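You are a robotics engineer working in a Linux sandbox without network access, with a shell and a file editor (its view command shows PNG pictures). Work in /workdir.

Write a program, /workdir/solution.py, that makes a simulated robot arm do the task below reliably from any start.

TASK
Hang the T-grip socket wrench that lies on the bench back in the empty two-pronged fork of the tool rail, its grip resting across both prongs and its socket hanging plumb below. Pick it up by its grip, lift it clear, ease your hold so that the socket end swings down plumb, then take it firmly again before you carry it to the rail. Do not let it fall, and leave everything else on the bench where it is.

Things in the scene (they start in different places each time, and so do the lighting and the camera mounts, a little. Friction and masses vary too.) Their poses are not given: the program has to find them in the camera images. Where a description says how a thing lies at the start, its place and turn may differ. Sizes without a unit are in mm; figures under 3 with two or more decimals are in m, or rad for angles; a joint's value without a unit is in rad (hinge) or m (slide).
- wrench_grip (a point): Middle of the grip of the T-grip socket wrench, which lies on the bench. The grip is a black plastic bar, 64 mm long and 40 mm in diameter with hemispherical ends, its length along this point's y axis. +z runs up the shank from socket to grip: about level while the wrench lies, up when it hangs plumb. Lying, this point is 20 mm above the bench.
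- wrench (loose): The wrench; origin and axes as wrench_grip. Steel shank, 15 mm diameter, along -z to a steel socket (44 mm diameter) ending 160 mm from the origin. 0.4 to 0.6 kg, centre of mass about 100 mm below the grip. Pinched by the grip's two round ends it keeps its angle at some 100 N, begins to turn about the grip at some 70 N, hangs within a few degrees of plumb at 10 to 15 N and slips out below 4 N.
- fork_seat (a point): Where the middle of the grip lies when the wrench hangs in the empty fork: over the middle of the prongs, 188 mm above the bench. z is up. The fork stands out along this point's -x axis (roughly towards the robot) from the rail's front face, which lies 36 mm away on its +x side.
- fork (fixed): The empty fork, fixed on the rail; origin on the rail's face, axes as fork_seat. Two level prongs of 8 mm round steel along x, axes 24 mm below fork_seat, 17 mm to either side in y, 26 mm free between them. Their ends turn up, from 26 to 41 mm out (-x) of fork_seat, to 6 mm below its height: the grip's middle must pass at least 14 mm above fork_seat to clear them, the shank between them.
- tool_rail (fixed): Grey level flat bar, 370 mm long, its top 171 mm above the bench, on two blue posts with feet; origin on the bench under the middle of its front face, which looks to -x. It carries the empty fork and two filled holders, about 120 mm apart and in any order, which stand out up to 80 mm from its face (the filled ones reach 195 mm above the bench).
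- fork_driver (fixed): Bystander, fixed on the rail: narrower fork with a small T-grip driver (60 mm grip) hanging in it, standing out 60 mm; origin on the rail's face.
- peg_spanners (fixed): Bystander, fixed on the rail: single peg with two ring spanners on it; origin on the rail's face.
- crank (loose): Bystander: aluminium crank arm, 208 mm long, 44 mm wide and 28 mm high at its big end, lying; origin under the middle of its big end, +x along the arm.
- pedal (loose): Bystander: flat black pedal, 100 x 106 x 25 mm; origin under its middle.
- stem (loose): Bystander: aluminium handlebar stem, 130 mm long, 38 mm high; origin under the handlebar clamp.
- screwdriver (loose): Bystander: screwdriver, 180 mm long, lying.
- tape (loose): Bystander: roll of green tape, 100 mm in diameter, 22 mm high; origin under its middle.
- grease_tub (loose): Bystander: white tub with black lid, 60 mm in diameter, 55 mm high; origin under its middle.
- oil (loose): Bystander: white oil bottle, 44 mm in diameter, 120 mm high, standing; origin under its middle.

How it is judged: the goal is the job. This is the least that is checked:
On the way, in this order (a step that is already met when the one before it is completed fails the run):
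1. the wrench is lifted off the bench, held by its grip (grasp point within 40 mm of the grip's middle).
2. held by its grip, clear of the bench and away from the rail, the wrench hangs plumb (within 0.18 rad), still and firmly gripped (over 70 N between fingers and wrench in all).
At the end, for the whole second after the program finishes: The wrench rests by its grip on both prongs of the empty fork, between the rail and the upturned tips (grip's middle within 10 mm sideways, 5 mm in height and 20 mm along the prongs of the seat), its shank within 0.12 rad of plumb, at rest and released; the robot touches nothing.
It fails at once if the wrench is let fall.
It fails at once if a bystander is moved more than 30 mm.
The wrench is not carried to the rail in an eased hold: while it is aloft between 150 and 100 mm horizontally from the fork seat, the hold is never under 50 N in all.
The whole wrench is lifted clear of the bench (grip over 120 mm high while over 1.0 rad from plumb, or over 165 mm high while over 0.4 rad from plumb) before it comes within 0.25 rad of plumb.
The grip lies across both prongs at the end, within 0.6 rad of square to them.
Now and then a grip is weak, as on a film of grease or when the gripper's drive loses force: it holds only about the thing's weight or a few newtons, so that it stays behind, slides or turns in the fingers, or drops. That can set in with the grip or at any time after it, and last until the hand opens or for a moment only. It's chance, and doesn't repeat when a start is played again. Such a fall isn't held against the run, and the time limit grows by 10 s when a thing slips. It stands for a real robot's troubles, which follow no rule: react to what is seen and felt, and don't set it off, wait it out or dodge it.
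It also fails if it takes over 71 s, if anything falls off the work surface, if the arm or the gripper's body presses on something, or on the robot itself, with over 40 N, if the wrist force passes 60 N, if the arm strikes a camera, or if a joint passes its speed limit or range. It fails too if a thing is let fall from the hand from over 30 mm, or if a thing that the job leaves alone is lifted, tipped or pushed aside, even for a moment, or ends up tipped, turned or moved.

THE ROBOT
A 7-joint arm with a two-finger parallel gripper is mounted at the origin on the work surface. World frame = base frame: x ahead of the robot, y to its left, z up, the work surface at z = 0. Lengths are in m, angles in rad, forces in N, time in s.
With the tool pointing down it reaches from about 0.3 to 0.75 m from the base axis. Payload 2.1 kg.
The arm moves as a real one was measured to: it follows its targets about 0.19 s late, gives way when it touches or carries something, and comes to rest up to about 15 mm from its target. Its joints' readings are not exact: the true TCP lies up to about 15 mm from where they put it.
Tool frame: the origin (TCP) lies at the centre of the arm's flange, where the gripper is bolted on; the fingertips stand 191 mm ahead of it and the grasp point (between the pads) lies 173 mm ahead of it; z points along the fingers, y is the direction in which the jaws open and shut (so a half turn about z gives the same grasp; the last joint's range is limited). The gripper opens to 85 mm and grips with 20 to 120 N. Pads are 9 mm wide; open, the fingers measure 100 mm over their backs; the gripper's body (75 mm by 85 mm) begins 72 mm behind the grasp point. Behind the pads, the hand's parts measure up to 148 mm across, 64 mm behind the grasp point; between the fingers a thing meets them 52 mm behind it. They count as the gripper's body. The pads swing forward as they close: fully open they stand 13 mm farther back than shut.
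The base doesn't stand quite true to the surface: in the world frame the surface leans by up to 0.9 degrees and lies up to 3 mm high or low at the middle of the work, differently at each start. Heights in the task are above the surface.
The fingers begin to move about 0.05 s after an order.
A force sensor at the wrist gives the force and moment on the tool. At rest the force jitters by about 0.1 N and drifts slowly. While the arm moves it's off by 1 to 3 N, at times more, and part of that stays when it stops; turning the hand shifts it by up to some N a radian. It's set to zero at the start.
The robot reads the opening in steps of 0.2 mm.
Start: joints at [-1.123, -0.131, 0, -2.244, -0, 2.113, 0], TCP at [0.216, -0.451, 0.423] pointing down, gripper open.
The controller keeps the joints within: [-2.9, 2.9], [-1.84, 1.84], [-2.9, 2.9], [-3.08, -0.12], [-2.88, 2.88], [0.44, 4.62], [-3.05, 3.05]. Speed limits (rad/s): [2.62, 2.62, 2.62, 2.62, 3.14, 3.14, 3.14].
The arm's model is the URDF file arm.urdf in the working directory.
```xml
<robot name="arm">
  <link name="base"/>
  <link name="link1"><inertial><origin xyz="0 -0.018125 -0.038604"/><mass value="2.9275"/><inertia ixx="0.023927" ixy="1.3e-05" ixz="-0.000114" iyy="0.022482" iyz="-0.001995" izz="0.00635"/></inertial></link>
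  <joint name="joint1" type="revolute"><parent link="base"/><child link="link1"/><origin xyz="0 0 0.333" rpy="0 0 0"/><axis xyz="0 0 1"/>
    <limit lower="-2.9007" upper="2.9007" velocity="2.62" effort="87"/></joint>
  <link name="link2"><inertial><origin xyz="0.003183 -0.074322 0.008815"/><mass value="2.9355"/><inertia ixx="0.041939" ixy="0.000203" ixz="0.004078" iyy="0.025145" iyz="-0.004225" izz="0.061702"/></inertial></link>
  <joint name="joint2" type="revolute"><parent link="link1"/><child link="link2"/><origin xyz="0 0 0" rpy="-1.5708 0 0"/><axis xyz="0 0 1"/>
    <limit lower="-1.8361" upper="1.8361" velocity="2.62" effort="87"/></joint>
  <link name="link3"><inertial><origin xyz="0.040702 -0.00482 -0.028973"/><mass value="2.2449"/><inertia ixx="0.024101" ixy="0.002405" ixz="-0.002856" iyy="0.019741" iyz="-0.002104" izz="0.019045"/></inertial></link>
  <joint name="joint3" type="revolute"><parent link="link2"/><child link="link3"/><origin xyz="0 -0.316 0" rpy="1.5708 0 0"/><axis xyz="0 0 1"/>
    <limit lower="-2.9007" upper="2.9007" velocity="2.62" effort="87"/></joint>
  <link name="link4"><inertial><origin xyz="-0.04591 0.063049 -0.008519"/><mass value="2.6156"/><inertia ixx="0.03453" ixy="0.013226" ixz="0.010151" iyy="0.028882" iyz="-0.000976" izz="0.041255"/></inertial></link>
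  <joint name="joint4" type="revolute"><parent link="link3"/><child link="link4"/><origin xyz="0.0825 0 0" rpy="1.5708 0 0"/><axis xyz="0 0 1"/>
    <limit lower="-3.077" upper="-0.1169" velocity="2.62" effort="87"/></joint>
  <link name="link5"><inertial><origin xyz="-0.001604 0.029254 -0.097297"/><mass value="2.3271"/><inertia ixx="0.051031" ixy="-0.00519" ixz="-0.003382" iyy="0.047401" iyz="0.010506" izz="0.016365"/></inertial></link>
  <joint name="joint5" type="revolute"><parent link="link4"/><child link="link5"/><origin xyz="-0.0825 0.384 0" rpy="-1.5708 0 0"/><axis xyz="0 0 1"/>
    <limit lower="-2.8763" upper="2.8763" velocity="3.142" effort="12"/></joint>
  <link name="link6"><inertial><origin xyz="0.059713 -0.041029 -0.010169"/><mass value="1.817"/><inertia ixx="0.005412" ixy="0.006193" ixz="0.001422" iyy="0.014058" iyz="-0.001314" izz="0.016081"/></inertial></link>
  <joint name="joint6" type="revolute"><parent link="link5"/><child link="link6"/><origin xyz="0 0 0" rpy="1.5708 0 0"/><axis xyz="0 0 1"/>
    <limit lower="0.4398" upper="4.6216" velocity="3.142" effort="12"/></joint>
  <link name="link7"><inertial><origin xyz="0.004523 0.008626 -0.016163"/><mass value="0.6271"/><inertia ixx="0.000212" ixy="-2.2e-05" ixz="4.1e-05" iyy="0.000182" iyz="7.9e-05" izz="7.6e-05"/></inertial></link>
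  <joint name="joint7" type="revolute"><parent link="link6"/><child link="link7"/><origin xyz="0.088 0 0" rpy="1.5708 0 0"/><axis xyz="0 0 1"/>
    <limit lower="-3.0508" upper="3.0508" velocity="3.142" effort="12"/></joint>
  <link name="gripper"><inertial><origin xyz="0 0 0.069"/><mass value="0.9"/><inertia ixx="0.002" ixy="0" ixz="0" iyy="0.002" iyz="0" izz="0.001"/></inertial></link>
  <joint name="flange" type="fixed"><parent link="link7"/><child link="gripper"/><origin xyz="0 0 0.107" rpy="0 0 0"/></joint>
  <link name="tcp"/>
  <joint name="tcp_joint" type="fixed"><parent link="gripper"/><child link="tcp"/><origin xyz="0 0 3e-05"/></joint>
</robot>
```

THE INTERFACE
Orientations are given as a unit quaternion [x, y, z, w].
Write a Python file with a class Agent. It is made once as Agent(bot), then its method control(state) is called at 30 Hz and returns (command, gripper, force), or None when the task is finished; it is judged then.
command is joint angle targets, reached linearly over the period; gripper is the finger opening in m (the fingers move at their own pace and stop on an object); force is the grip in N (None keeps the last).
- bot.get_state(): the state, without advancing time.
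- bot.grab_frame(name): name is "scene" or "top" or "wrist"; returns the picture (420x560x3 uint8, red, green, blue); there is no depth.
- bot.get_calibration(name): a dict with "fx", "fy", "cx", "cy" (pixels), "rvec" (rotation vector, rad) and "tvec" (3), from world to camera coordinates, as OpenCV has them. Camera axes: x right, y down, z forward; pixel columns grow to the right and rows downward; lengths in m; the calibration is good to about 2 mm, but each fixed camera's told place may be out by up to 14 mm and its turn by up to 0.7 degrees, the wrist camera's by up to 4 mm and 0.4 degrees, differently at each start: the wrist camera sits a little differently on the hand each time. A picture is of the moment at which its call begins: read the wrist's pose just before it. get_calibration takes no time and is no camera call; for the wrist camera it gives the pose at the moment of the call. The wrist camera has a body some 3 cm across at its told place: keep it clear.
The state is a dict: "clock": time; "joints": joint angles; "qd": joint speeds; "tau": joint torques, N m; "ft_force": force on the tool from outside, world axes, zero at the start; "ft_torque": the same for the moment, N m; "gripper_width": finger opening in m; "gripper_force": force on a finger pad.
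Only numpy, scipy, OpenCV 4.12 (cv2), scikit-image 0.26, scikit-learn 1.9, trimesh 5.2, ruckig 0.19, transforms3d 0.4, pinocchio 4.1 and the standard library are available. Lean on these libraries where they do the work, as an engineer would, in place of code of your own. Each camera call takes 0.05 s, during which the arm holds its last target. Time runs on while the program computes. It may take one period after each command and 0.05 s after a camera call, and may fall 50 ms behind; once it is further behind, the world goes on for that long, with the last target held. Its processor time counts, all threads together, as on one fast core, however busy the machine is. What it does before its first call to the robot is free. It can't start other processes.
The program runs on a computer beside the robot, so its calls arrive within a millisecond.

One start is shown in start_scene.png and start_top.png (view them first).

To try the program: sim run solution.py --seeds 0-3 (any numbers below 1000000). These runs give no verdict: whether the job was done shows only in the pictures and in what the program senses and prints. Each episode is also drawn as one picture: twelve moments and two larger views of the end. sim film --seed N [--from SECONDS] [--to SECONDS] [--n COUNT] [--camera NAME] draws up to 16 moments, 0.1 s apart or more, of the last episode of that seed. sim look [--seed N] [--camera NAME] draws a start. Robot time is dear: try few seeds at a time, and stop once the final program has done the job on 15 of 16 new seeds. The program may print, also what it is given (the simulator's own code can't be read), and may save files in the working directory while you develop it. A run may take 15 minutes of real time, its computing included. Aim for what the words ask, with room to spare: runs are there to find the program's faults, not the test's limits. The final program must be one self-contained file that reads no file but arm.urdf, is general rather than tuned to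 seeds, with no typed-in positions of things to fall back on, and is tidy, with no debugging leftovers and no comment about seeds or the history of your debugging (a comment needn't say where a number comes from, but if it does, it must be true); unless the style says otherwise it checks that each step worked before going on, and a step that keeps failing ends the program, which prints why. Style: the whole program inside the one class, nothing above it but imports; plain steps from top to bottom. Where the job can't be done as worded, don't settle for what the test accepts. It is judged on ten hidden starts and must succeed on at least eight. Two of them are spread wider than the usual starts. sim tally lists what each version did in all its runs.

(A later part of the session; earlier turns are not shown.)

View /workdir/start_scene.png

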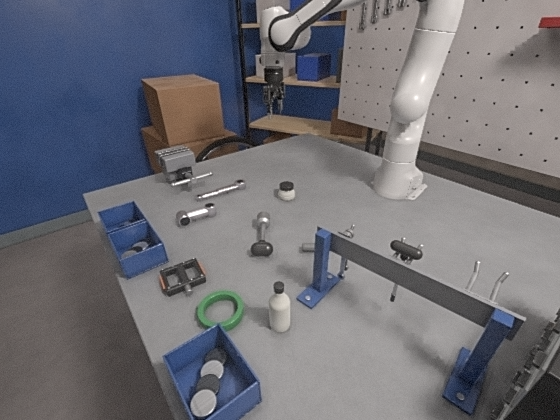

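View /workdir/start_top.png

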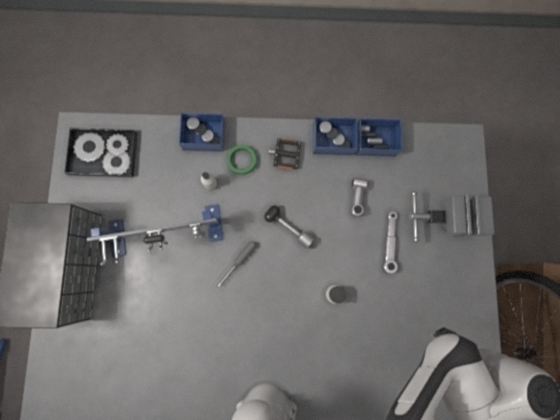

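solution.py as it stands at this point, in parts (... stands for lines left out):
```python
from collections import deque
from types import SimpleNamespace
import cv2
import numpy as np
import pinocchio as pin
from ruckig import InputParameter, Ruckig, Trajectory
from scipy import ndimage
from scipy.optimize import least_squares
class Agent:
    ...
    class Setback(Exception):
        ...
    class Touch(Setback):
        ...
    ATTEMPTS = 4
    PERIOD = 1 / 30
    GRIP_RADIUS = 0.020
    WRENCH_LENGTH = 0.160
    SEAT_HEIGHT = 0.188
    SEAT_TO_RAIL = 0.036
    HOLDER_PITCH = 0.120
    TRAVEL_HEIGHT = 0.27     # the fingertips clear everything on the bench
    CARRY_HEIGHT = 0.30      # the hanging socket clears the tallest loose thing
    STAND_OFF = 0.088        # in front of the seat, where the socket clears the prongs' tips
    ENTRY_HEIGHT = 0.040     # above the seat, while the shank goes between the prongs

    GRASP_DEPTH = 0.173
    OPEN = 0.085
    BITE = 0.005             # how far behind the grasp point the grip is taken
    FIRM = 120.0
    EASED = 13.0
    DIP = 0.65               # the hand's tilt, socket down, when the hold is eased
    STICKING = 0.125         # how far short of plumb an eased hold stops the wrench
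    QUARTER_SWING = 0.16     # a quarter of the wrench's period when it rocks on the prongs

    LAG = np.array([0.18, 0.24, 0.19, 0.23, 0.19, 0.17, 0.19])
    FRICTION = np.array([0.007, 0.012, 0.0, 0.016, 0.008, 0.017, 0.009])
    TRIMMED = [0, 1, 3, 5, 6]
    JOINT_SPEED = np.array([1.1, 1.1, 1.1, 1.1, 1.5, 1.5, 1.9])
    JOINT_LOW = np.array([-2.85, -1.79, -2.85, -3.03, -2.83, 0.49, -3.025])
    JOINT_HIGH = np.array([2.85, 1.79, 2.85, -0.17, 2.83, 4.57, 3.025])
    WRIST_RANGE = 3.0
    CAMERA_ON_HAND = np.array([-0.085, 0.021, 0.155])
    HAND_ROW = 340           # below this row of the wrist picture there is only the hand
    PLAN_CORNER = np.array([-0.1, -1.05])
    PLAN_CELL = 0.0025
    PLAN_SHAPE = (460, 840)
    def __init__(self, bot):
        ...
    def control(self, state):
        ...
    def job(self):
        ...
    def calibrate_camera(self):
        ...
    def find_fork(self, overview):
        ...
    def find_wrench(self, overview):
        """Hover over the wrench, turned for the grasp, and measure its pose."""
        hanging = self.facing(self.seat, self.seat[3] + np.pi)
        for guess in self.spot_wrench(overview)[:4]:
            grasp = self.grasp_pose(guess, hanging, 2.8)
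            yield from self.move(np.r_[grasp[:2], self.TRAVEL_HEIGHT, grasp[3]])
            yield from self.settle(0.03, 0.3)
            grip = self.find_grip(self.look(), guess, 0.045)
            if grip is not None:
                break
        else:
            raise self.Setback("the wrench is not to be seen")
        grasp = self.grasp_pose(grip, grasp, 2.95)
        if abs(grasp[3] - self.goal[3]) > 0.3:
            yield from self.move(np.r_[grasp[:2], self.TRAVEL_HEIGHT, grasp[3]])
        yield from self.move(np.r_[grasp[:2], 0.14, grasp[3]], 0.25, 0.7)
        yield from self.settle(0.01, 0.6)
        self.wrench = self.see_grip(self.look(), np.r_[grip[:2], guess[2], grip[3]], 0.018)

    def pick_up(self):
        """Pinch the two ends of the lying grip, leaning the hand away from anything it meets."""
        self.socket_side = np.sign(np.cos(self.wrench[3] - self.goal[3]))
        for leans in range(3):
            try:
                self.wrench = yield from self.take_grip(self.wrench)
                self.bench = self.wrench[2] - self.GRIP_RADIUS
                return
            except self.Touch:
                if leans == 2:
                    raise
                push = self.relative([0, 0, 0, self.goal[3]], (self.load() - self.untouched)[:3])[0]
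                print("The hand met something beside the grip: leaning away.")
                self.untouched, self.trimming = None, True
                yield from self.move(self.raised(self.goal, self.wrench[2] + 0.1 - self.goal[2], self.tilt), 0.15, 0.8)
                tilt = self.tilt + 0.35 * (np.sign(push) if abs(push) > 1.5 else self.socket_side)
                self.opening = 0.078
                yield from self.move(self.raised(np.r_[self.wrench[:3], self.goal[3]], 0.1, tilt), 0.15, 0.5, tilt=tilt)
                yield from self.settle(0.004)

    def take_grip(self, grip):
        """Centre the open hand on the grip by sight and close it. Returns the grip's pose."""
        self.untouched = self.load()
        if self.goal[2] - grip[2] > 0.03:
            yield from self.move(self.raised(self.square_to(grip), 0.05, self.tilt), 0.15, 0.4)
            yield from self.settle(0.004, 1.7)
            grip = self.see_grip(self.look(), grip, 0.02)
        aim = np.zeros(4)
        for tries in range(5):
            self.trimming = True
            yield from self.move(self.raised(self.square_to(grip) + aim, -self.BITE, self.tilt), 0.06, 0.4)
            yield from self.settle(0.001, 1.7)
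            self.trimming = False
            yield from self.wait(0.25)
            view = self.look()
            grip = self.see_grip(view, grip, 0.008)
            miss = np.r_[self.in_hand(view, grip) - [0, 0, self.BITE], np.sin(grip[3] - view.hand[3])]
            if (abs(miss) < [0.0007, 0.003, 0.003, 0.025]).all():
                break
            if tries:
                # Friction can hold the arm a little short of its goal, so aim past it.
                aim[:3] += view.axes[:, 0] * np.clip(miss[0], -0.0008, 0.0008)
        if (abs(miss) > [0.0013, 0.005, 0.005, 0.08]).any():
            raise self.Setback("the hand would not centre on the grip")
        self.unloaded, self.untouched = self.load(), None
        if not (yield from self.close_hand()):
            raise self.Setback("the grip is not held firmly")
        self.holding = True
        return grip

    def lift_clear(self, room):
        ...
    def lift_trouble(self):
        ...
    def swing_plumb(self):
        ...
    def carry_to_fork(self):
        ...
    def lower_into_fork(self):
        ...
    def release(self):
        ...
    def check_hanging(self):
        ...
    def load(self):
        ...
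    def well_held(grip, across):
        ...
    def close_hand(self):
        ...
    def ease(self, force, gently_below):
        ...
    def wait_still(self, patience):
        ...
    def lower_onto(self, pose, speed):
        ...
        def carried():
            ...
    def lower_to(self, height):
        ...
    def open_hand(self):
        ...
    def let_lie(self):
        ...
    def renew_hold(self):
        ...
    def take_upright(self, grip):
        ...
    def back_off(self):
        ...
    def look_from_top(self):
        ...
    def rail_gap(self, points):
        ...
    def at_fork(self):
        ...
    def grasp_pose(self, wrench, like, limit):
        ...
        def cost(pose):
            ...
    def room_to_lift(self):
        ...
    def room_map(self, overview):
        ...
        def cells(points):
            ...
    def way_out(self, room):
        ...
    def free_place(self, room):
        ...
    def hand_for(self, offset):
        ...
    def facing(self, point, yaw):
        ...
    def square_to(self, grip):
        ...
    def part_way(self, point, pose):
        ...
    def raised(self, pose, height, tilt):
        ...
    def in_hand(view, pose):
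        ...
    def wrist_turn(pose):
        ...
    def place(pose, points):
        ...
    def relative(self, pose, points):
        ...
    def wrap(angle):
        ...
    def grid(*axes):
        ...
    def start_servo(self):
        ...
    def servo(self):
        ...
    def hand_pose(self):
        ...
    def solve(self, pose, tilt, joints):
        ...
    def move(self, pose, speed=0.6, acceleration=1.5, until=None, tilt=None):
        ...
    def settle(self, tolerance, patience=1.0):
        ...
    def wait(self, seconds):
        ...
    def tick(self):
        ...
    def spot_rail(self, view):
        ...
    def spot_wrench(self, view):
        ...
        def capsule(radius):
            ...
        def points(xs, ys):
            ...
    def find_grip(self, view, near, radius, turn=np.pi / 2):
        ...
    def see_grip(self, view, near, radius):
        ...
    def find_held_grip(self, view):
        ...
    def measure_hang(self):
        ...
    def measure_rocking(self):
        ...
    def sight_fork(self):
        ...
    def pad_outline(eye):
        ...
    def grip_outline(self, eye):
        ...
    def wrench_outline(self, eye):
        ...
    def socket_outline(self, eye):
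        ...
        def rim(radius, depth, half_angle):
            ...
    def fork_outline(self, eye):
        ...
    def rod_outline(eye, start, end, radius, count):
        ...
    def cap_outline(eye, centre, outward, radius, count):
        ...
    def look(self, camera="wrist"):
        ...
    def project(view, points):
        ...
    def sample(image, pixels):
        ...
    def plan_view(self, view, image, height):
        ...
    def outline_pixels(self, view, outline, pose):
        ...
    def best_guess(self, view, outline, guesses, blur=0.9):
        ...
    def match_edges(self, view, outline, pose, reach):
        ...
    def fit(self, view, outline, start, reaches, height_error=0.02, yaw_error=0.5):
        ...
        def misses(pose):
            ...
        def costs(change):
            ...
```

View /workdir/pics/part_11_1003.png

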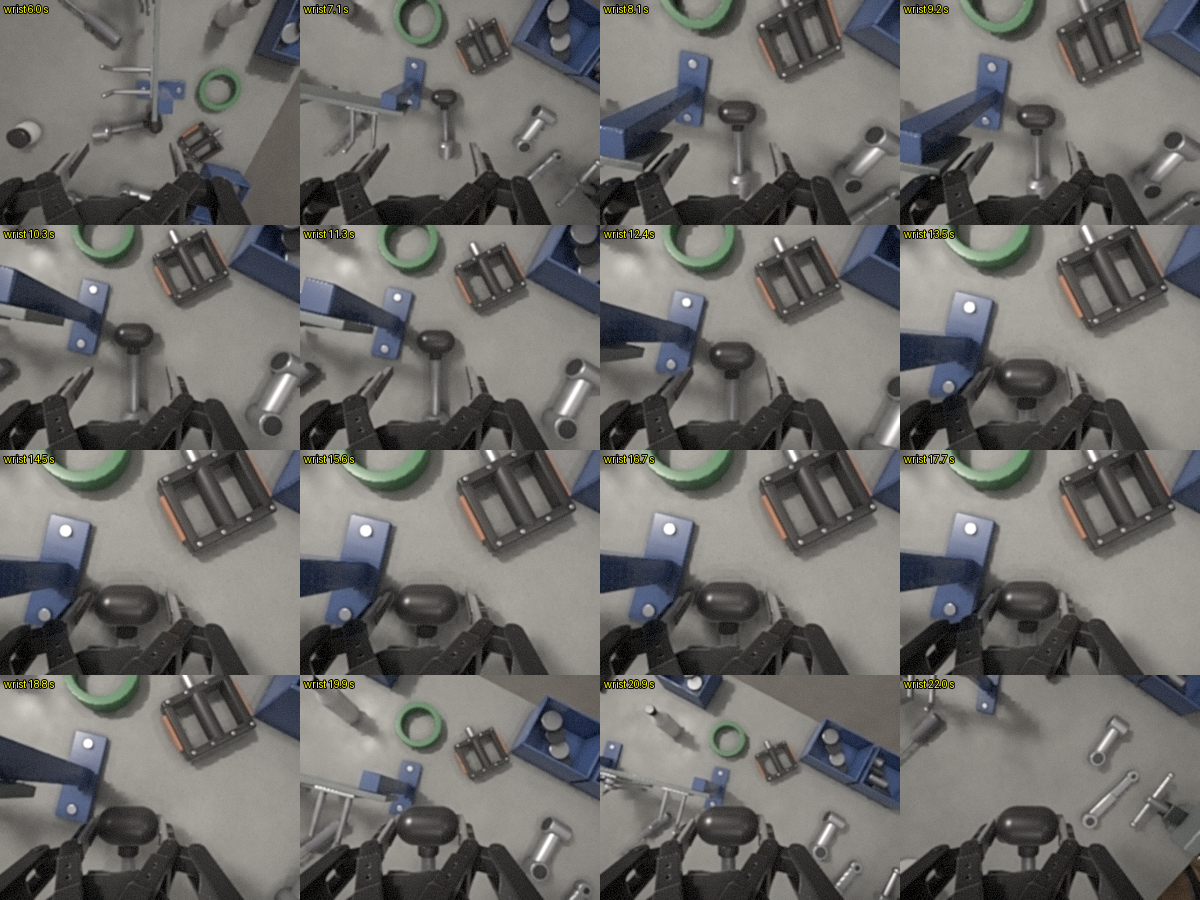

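```bash
cd /workdir && cat > /tmp/e.py <<'E'
exec(open('dev/ed.py').read())
rep("""        yield from self.move(np.r_[grasp[:2], 0.14, grasp[3]], 0.25, 0.7)
""","""        hover = 0.14 if self.rail_gap(grip[:3]) > 0.11 else 0.23
        yield from self.move(np.r_[grasp[:2], hover, grasp[3]], 0.25, 0.7)
""")
rep("""            grip = self.see_grip(self.look(), grip, 0.02)
        aim""","""            grip = self.see_grip(self.look(), grip, 0.02)
            self.opening = self.NARROW
        aim""")
rep("-self.BITE, self.tilt), 0.06, 0.4)","-self.BITE, self.tilt), 0.035, 0.3)")
rep("                self.opening = 0.078\n","                self.opening = self.NARROW\n")
rep("    BITE = 0.005 ","    NARROW = 0.079           # the opening that passes the grip's ends and takes little room\n    BITE = 0.005 ")
save()
E
python /tmp/e.py; sed -n 500,700p solution.py; sim run solution.py --seeds 2000-2003
```

```text
        yield from self.settle(0.01)
        return self.look("top")

    # ------------------------------------------------------------------ places

    def rail_gap(self, points):
        """Level distance from the rail with its holders."""
        local = self.relative(self.rail, points)
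        return np.hypot(np.maximum(abs(local[..., 0] + 0.024) - 0.058, 0), np.maximum(abs(local[..., 1]) - 0.185, 0))

    def at_fork(self):
        """Whether the hand is over the fork or just in front of it."""
        return np.linalg.norm((self.goal - self.seat)[:2]) < 0.1

    def grasp_pose(self, wrench, like, limit):
        """Of the two ways round to pinch the grip, the one that keeps the camera off the rail,
        the last joint within limit, and that joint nearest to where the pose like has it."""
        def cost(pose):
            crowding = max(0, 0.06 - self.rail_gap(self.place(pose, self.CAMERA_ON_HAND)))
            turn = self.wrist_turn(pose)
            return 200 * crowding + 10 * (abs(turn) > limit) + abs(turn - self.wrist_turn(like))

        return min((self.facing(wrench, wrench[3] + half) for half in (0, np.pi)), key=cost)

    def room_to_lift(self):
        """How far to draw the wrench back by its grip before nothing on the rail is above it."""
        backs = np.arange(0, 0.16, 0.01)
        gaps = np.array([self.rail_gap(self.place(self.wrench, self.grid([0.08 - back, 0.12 - back, 0.15 - back],
                                                                         [0], [0]))).min() for back in backs])
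        return backs[np.argmax(gaps > 0.03)]

    def room_map(self, overview):
        """A function giving the distance from points to the nearest thing, the wrench aside."""
        light = np.log(self.plan_view(overview, overview.grey, 0.02) + 5)
        bare = (ndimage.gaussian_gradient_magnitude(light, 1.2) < 0.04).astype(np.uint8)

        def cells(points):
            return ((points[..., :2] - self.PLAN_CORNER) / self.PLAN_CELL)[..., ::-1]

        ends = cells(self.place(self.wrench, [[0, 0, 0], [0.15, 0, 0]])).astype(int).tolist()
        cv2.line(bare, *ends, 1, 44)
        distances = cv2.distanceTransform(bare, cv2.DIST_L2, 3) * self.PLAN_CELL
        return lambda points: self.sample(distances, cells(points))

    def way_out(self, room):
        """The level shift, more or less grip first, that brings the lying wrench onto the barest bench."""
        footprint = self.place(self.wrench, [[0, 0.04, 0], [0, -0.04, 0], [-0.02, 0, 0], [0.14, 0, 0]])
        swerves = np.array([0, -0.5, 0.5, -1, 1])
        shifts = -0.08 * np.c_[np.cos(self.wrench[3] + swerves), np.sin(self.wrench[3] + swerves), 0 * swerves]
        rooms = np.minimum(room(footprint + shifts[:, None]), 0.04)
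        return shifts[np.argmax(rooms.sum(axis=1) - 0.01 * abs(swerves))]

    def free_place(self, room):
        """The hand's pose for the swing: over bare bench, well away from the rail, on the way to the fork."""
        spots = self.grid(np.arange(0.26, 0.57, 0.02), np.arange(-0.5, 0.5, 0.02), [0])
        spots = spots[(abs(np.linalg.norm(spots, axis=1) - 0.495) < 0.06) & (self.rail_gap(spots) > 0.19)]
        yaws = np.arctan2(spots[:, 1], spots[:, 0]) - np.clip(self.wrist_turn(self.goal), -2.2, 2.2)
        shanks = spots + 0.07 * self.socket_side * np.c_[np.cos(yaws), np.sin(yaws), 0 * yaws]
        bare = np.minimum(np.minimum(room(spots), room(shanks)), 0.18)
        way_there = self.rail_gap(np.linspace(self.wrench[:3], spots, 8)).min(axis=0)
        detour = np.linalg.norm(spots - self.wrench[:3], axis=1) + np.linalg.norm(spots - self.seat[:3], axis=1)
        best = np.argmax(bare + np.minimum(way_there, 0.06) - 0.1 * detour)
        return np.r_[spots[best, :2], self.CARRY_HEIGHT, yaws[best]]

    def hand_for(self, offset):
        """The hand's pose that holds the wrench at this offset from the seat, camera over the rail."""
        turn = self.goal[3] + self.wrap(self.seat[3] + np.pi - self.goal[3])
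        target = self.place(self.seat, offset)
        bearing = np.arctan2(target[1], target[0])
        yaw = np.clip(turn, bearing - self.WRIST_RANGE, bearing + self.WRIST_RANGE)
        shank = self.hang.grip + [0, 0.03 * self.hang.lean[1], 0]
        return np.r_[target - self.place([0, 0, 0, yaw], shank), yaw]

    def facing(self, point, yaw):
        """The hand's pose at point with this yaw, or as near to it as the last joint can turn."""
        bearing = np.arctan2(point[1], point[0])
        return np.r_[point[:3], bearing - np.clip(self.wrap(bearing - yaw), -self.WRIST_RANGE, self.WRIST_RANGE)]

    def square_to(self, grip):
        """The hand's pose at the grip, turned the short way until the jaws close on its ends."""
        return np.r_[grip[:3], self.goal[3] + self.wrap(2 * (grip[3] - self.goal[3])) / 2]

    def part_way(self, point, pose):
        """The hand's pose at point, with the last joint turned at most 1.5 rad towards where pose has it."""
        now, then = self.wrist_turn(self.goal), self.wrist_turn(pose)
        return np.r_[point[:3], np.arctan2(point[1], point[0]) - now - np.clip(then - now, -1.5, 1.5)]

    def raised(self, pose, height, tilt):
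        """The hand's pose drawn back along its tilted axis until it is this much higher."""
        return np.r_[self.place(pose, [height * np.tan(tilt), 0, height]), pose[3]]

    @staticmethod
    def in_hand(view, pose):
        """Where a pose is from the grasp point: across the pads, along the jaws, and up the fingers."""
        return (pose[:3] - view.hand[:3]) @ view.axes

    @staticmethod
    def wrist_turn(pose):
        """The last joint's angle at a pose of the hand."""
        return np.arctan2(pose[1], pose[0]) - pose[3]

    @staticmethod
    def place(pose, points):
        """World positions of points given in the frame of a pose."""
        c, s = np.cos(pose[3]), np.sin(pose[3])
        return np.asarray(points) @ np.array([[c, s, 0], [-s, c, 0], [0, 0, 1]]) + pose[:3]

    def relative(self, pose, points):
        """The inverse of place."""
        return self.place([0, 0, 0, -pose[3]], np.asarray(points) - pose[:3])

    @staticmethod
    def wrap(angle):
        return (angle + np.pi) % (2 * np.pi) - np.pi

    @staticmethod
    def grid(*axes):
        return np.stack(np.meshgrid(*axes, indexing="ij"), -1).reshape(-1, len(axes))

    # ------------------------------------------------------------------ motion

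    def start_servo(self):
        self.joints = np.array(self.state["joints"], float)
        self.goal, self.tilt = self.hand_pose(), 0.0
        self.history = deque([(self.state["clock"] - 1, self.joints)], maxlen=15)
        self.readings = deque([self.joints], maxlen=3)
        self.trim, self.drag = np.zeros(7), np.zeros(7)
        self.trimming = True

    def servo(self):
        """Joint targets: the plan, a push against friction along it, and a slow trim for what is left."""
        now, measured = self.state["clock"], np.array(self.state["joints"], float)
        self.drag = np.clip(self.drag + 8 * (self.joints - self.history[-1][1]), -self.FRICTION, self.FRICTION)
        self.history.append((now, self.joints))
        self.readings.append(measured)
        if self.trimming:
            times, plan = zip(*self.history)
            due = np.array([np.interp(now - lag, times, joint) for lag, joint in zip(self.LAG, np.transpose(plan))])
            jacobian = pin.computeFrameJacobian(self.model, self.data, measured, self.tcp, pin.LOCAL)
            jacobian = np.r_[jacobian[:3] + np.cross(jacobian[3:].T, [0, 0, self.GRASP_DEPTH]).T, 0.1 * jacobian[3:]]
            error = np.zeros(7)
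            error[self.TRIMMED] = np.linalg.lstsq(jacobian[:, self.TRIMMED], jacobian @ (due - measured))[0]
            stuck = abs(measured - self.readings[0]) < 0.0002
            gain = np.where(stuck, 4, 2) * self.PERIOD / (1 + ((self.joints - due) / 0.02) ** 2)
            wanted = self.drag + gain * np.sign(error) * np.clip(abs(error) - 0.0005, 0, 0.015)
            self.drag = np.clip(wanted, -self.FRICTION, self.FRICTION)
            self.trim = np.clip(self.trim + wanted - self.drag, -0.05, 0.05)
        return np.clip(self.joints + self.trim + self.drag, self.JOINT_LOW, self.JOINT_HIGH)

    def hand_pose(self):
        """The hand's pose from the joint readings."""
        joints = np.array(self.bot.get_state()["joints"], float)
        pin.framesForwardKinematics(self.model, self.data, joints)
        tool = self.data.oMf[self.tcp]
        yaw, about = np.arctan2(tool.rotation[0, 1], -tool.rotation[1, 1]), joints[0] - joints[6]
        return np.r_[tool.translation + self.GRASP_DEPTH * tool.rotation[:, 2], about + self.wrap(yaw - about)]

    def solve(self, pose, tilt, joints):
        """Joint angles near these for a pose and tilt of the hand, with the elbow upright."""
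        rotation = pin.rpy.rpyToMatrix(np.pi, tilt, pose[3])
        for _ in range(4):
            jacobian = pin.computeFrameJacobian(self.model, self.data, joints, self.tcp, pin.LOCAL_WORLD_ALIGNED)
            tool = pin.updateFramePlacement(self.model, self.data, self.tcp)
            error = np.r_[pose[:3] - self.GRASP_DEPTH * rotation[:, 2] - tool.translation,
                          pin.log3(rotation @ tool.rotation.T), -joints[2]]
            square = np.vstack([jacobian, np.eye(7)[2]])
            change = np.linalg.solve(square.T @ square + 1e-4 * np.eye(7), square.T @ error)
            joints = np.clip(joints + change, self.JOINT_LOW, self.JOINT_HIGH)
        return joints

    def move(self, pose, speed=0.6, acceleration=1.5, until=None, tilt=None):
        """Move the hand in a straight line. Returns True if until() ended the move early."""
        start = np.r_[self.goal, self.tilt]
        change = np.r_[pose, self.tilt if tilt is None else tilt] - start
        path = [self.joints]
        for point in np.linspace(start, start + change, 11)[1:]:
            path.append(self.solve(point[:4], point[4], path[-1]))
        turning_time = np.max(abs(np.diff(path, axis=0)) * 10 / self.JOINT_SPEED) + 1e-4
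        length = np.linalg.norm(change[:3]) + 0.2 * abs(change[4]) + 1e-4
        order, profile = InputParameter(1), Trajectory(1)
        order.target_position = [1.0]
        order.max_velocity = [min(speed / length, 1 / turning_time)]
        order.max_acceleration = [min(acceleration / length, 3 / turning_time)]
        order.max_jerk = [6 * order.max_acceleration[0]]
        Ruckig(1).calculate(order, profile)
        for time in np.arange(self.PERIOD, profile.duration + self.PERIOD, self.PERIOD):
            point = start + profile.at_time(min(time, profile.duration))[0][0] * change
            self.goal, self.tilt = point[:4], point[4]
            self.joints = self.solve(self.goal, self.tilt, self.joints)
            yield from self.tick()
            if until is not None and until():
                return True
        return False

    def settle(self, tolerance, patience=1.0):
        """Wait until the hand is at rest within tolerance of its goal, or until patience runs out."""
        recent = deque(maxlen=4)
        for _ in range(round(patience / self.PERIOD)):
            yield from self.tick()
            recent.append((self.hand_pose() - self.goal) * [1, 1, 0.5, 0.08])
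            at_rest = len(recent) == 4 and np.linalg.norm(np.ptp(recent, axis=0)) < 0.3 * tolerance
seed 2000: ran (40.1 s, 0.83 s of it while the program computed)
  peaks (forces smoothed over 0.04 s; joint_speed as a share of its limit): {'wrist_N': 9.25, 'joint_speed': 0.53}
  printed:
    The wrench hangs in the fork after 38.8 s.
seed 2001: ran (47.93 s, 0.68 s of it while the program computed)
  peaks (forces smoothed over 0.04 s; joint_speed as a share of its limit): {'wrist_N': 8.26, 'joint_speed': 0.6}
  printed:
    The wrench hangs in the fork after 46.6 s.
seed 2002: ran (42.83 s, 0.98 s of it while the program computed)
  peaks (forces smoothed over 0.04 s; joint_speed as a share of its limit): {'wrist_N': 8.49, 'joint_speed': 0.59}
  printed:
    The wrench hangs in the fork after 41.5 s.
seed 2003: ran (41.56 s, 0.51 s of it while the program computed)
  peaks (forces smoothed over 0.04 s; joint_speed as a share of its limit): {'wrist_N': 7.58, 'joint_speed': 0.6}
  printed:
    The wrench hangs in the fork after 40.2 s.
seed 2000 drawn, picture: /workdir/pics/film_49_2000.png
seed 2001 drawn, picture: /workdir/pics/film_49_2001.png
seed 2002 drawn, picture: /workdir/pics/film_49_2002.png
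seed 2003 drawn, picture: /workdir/pics/film_49_2003.png
4 run
```

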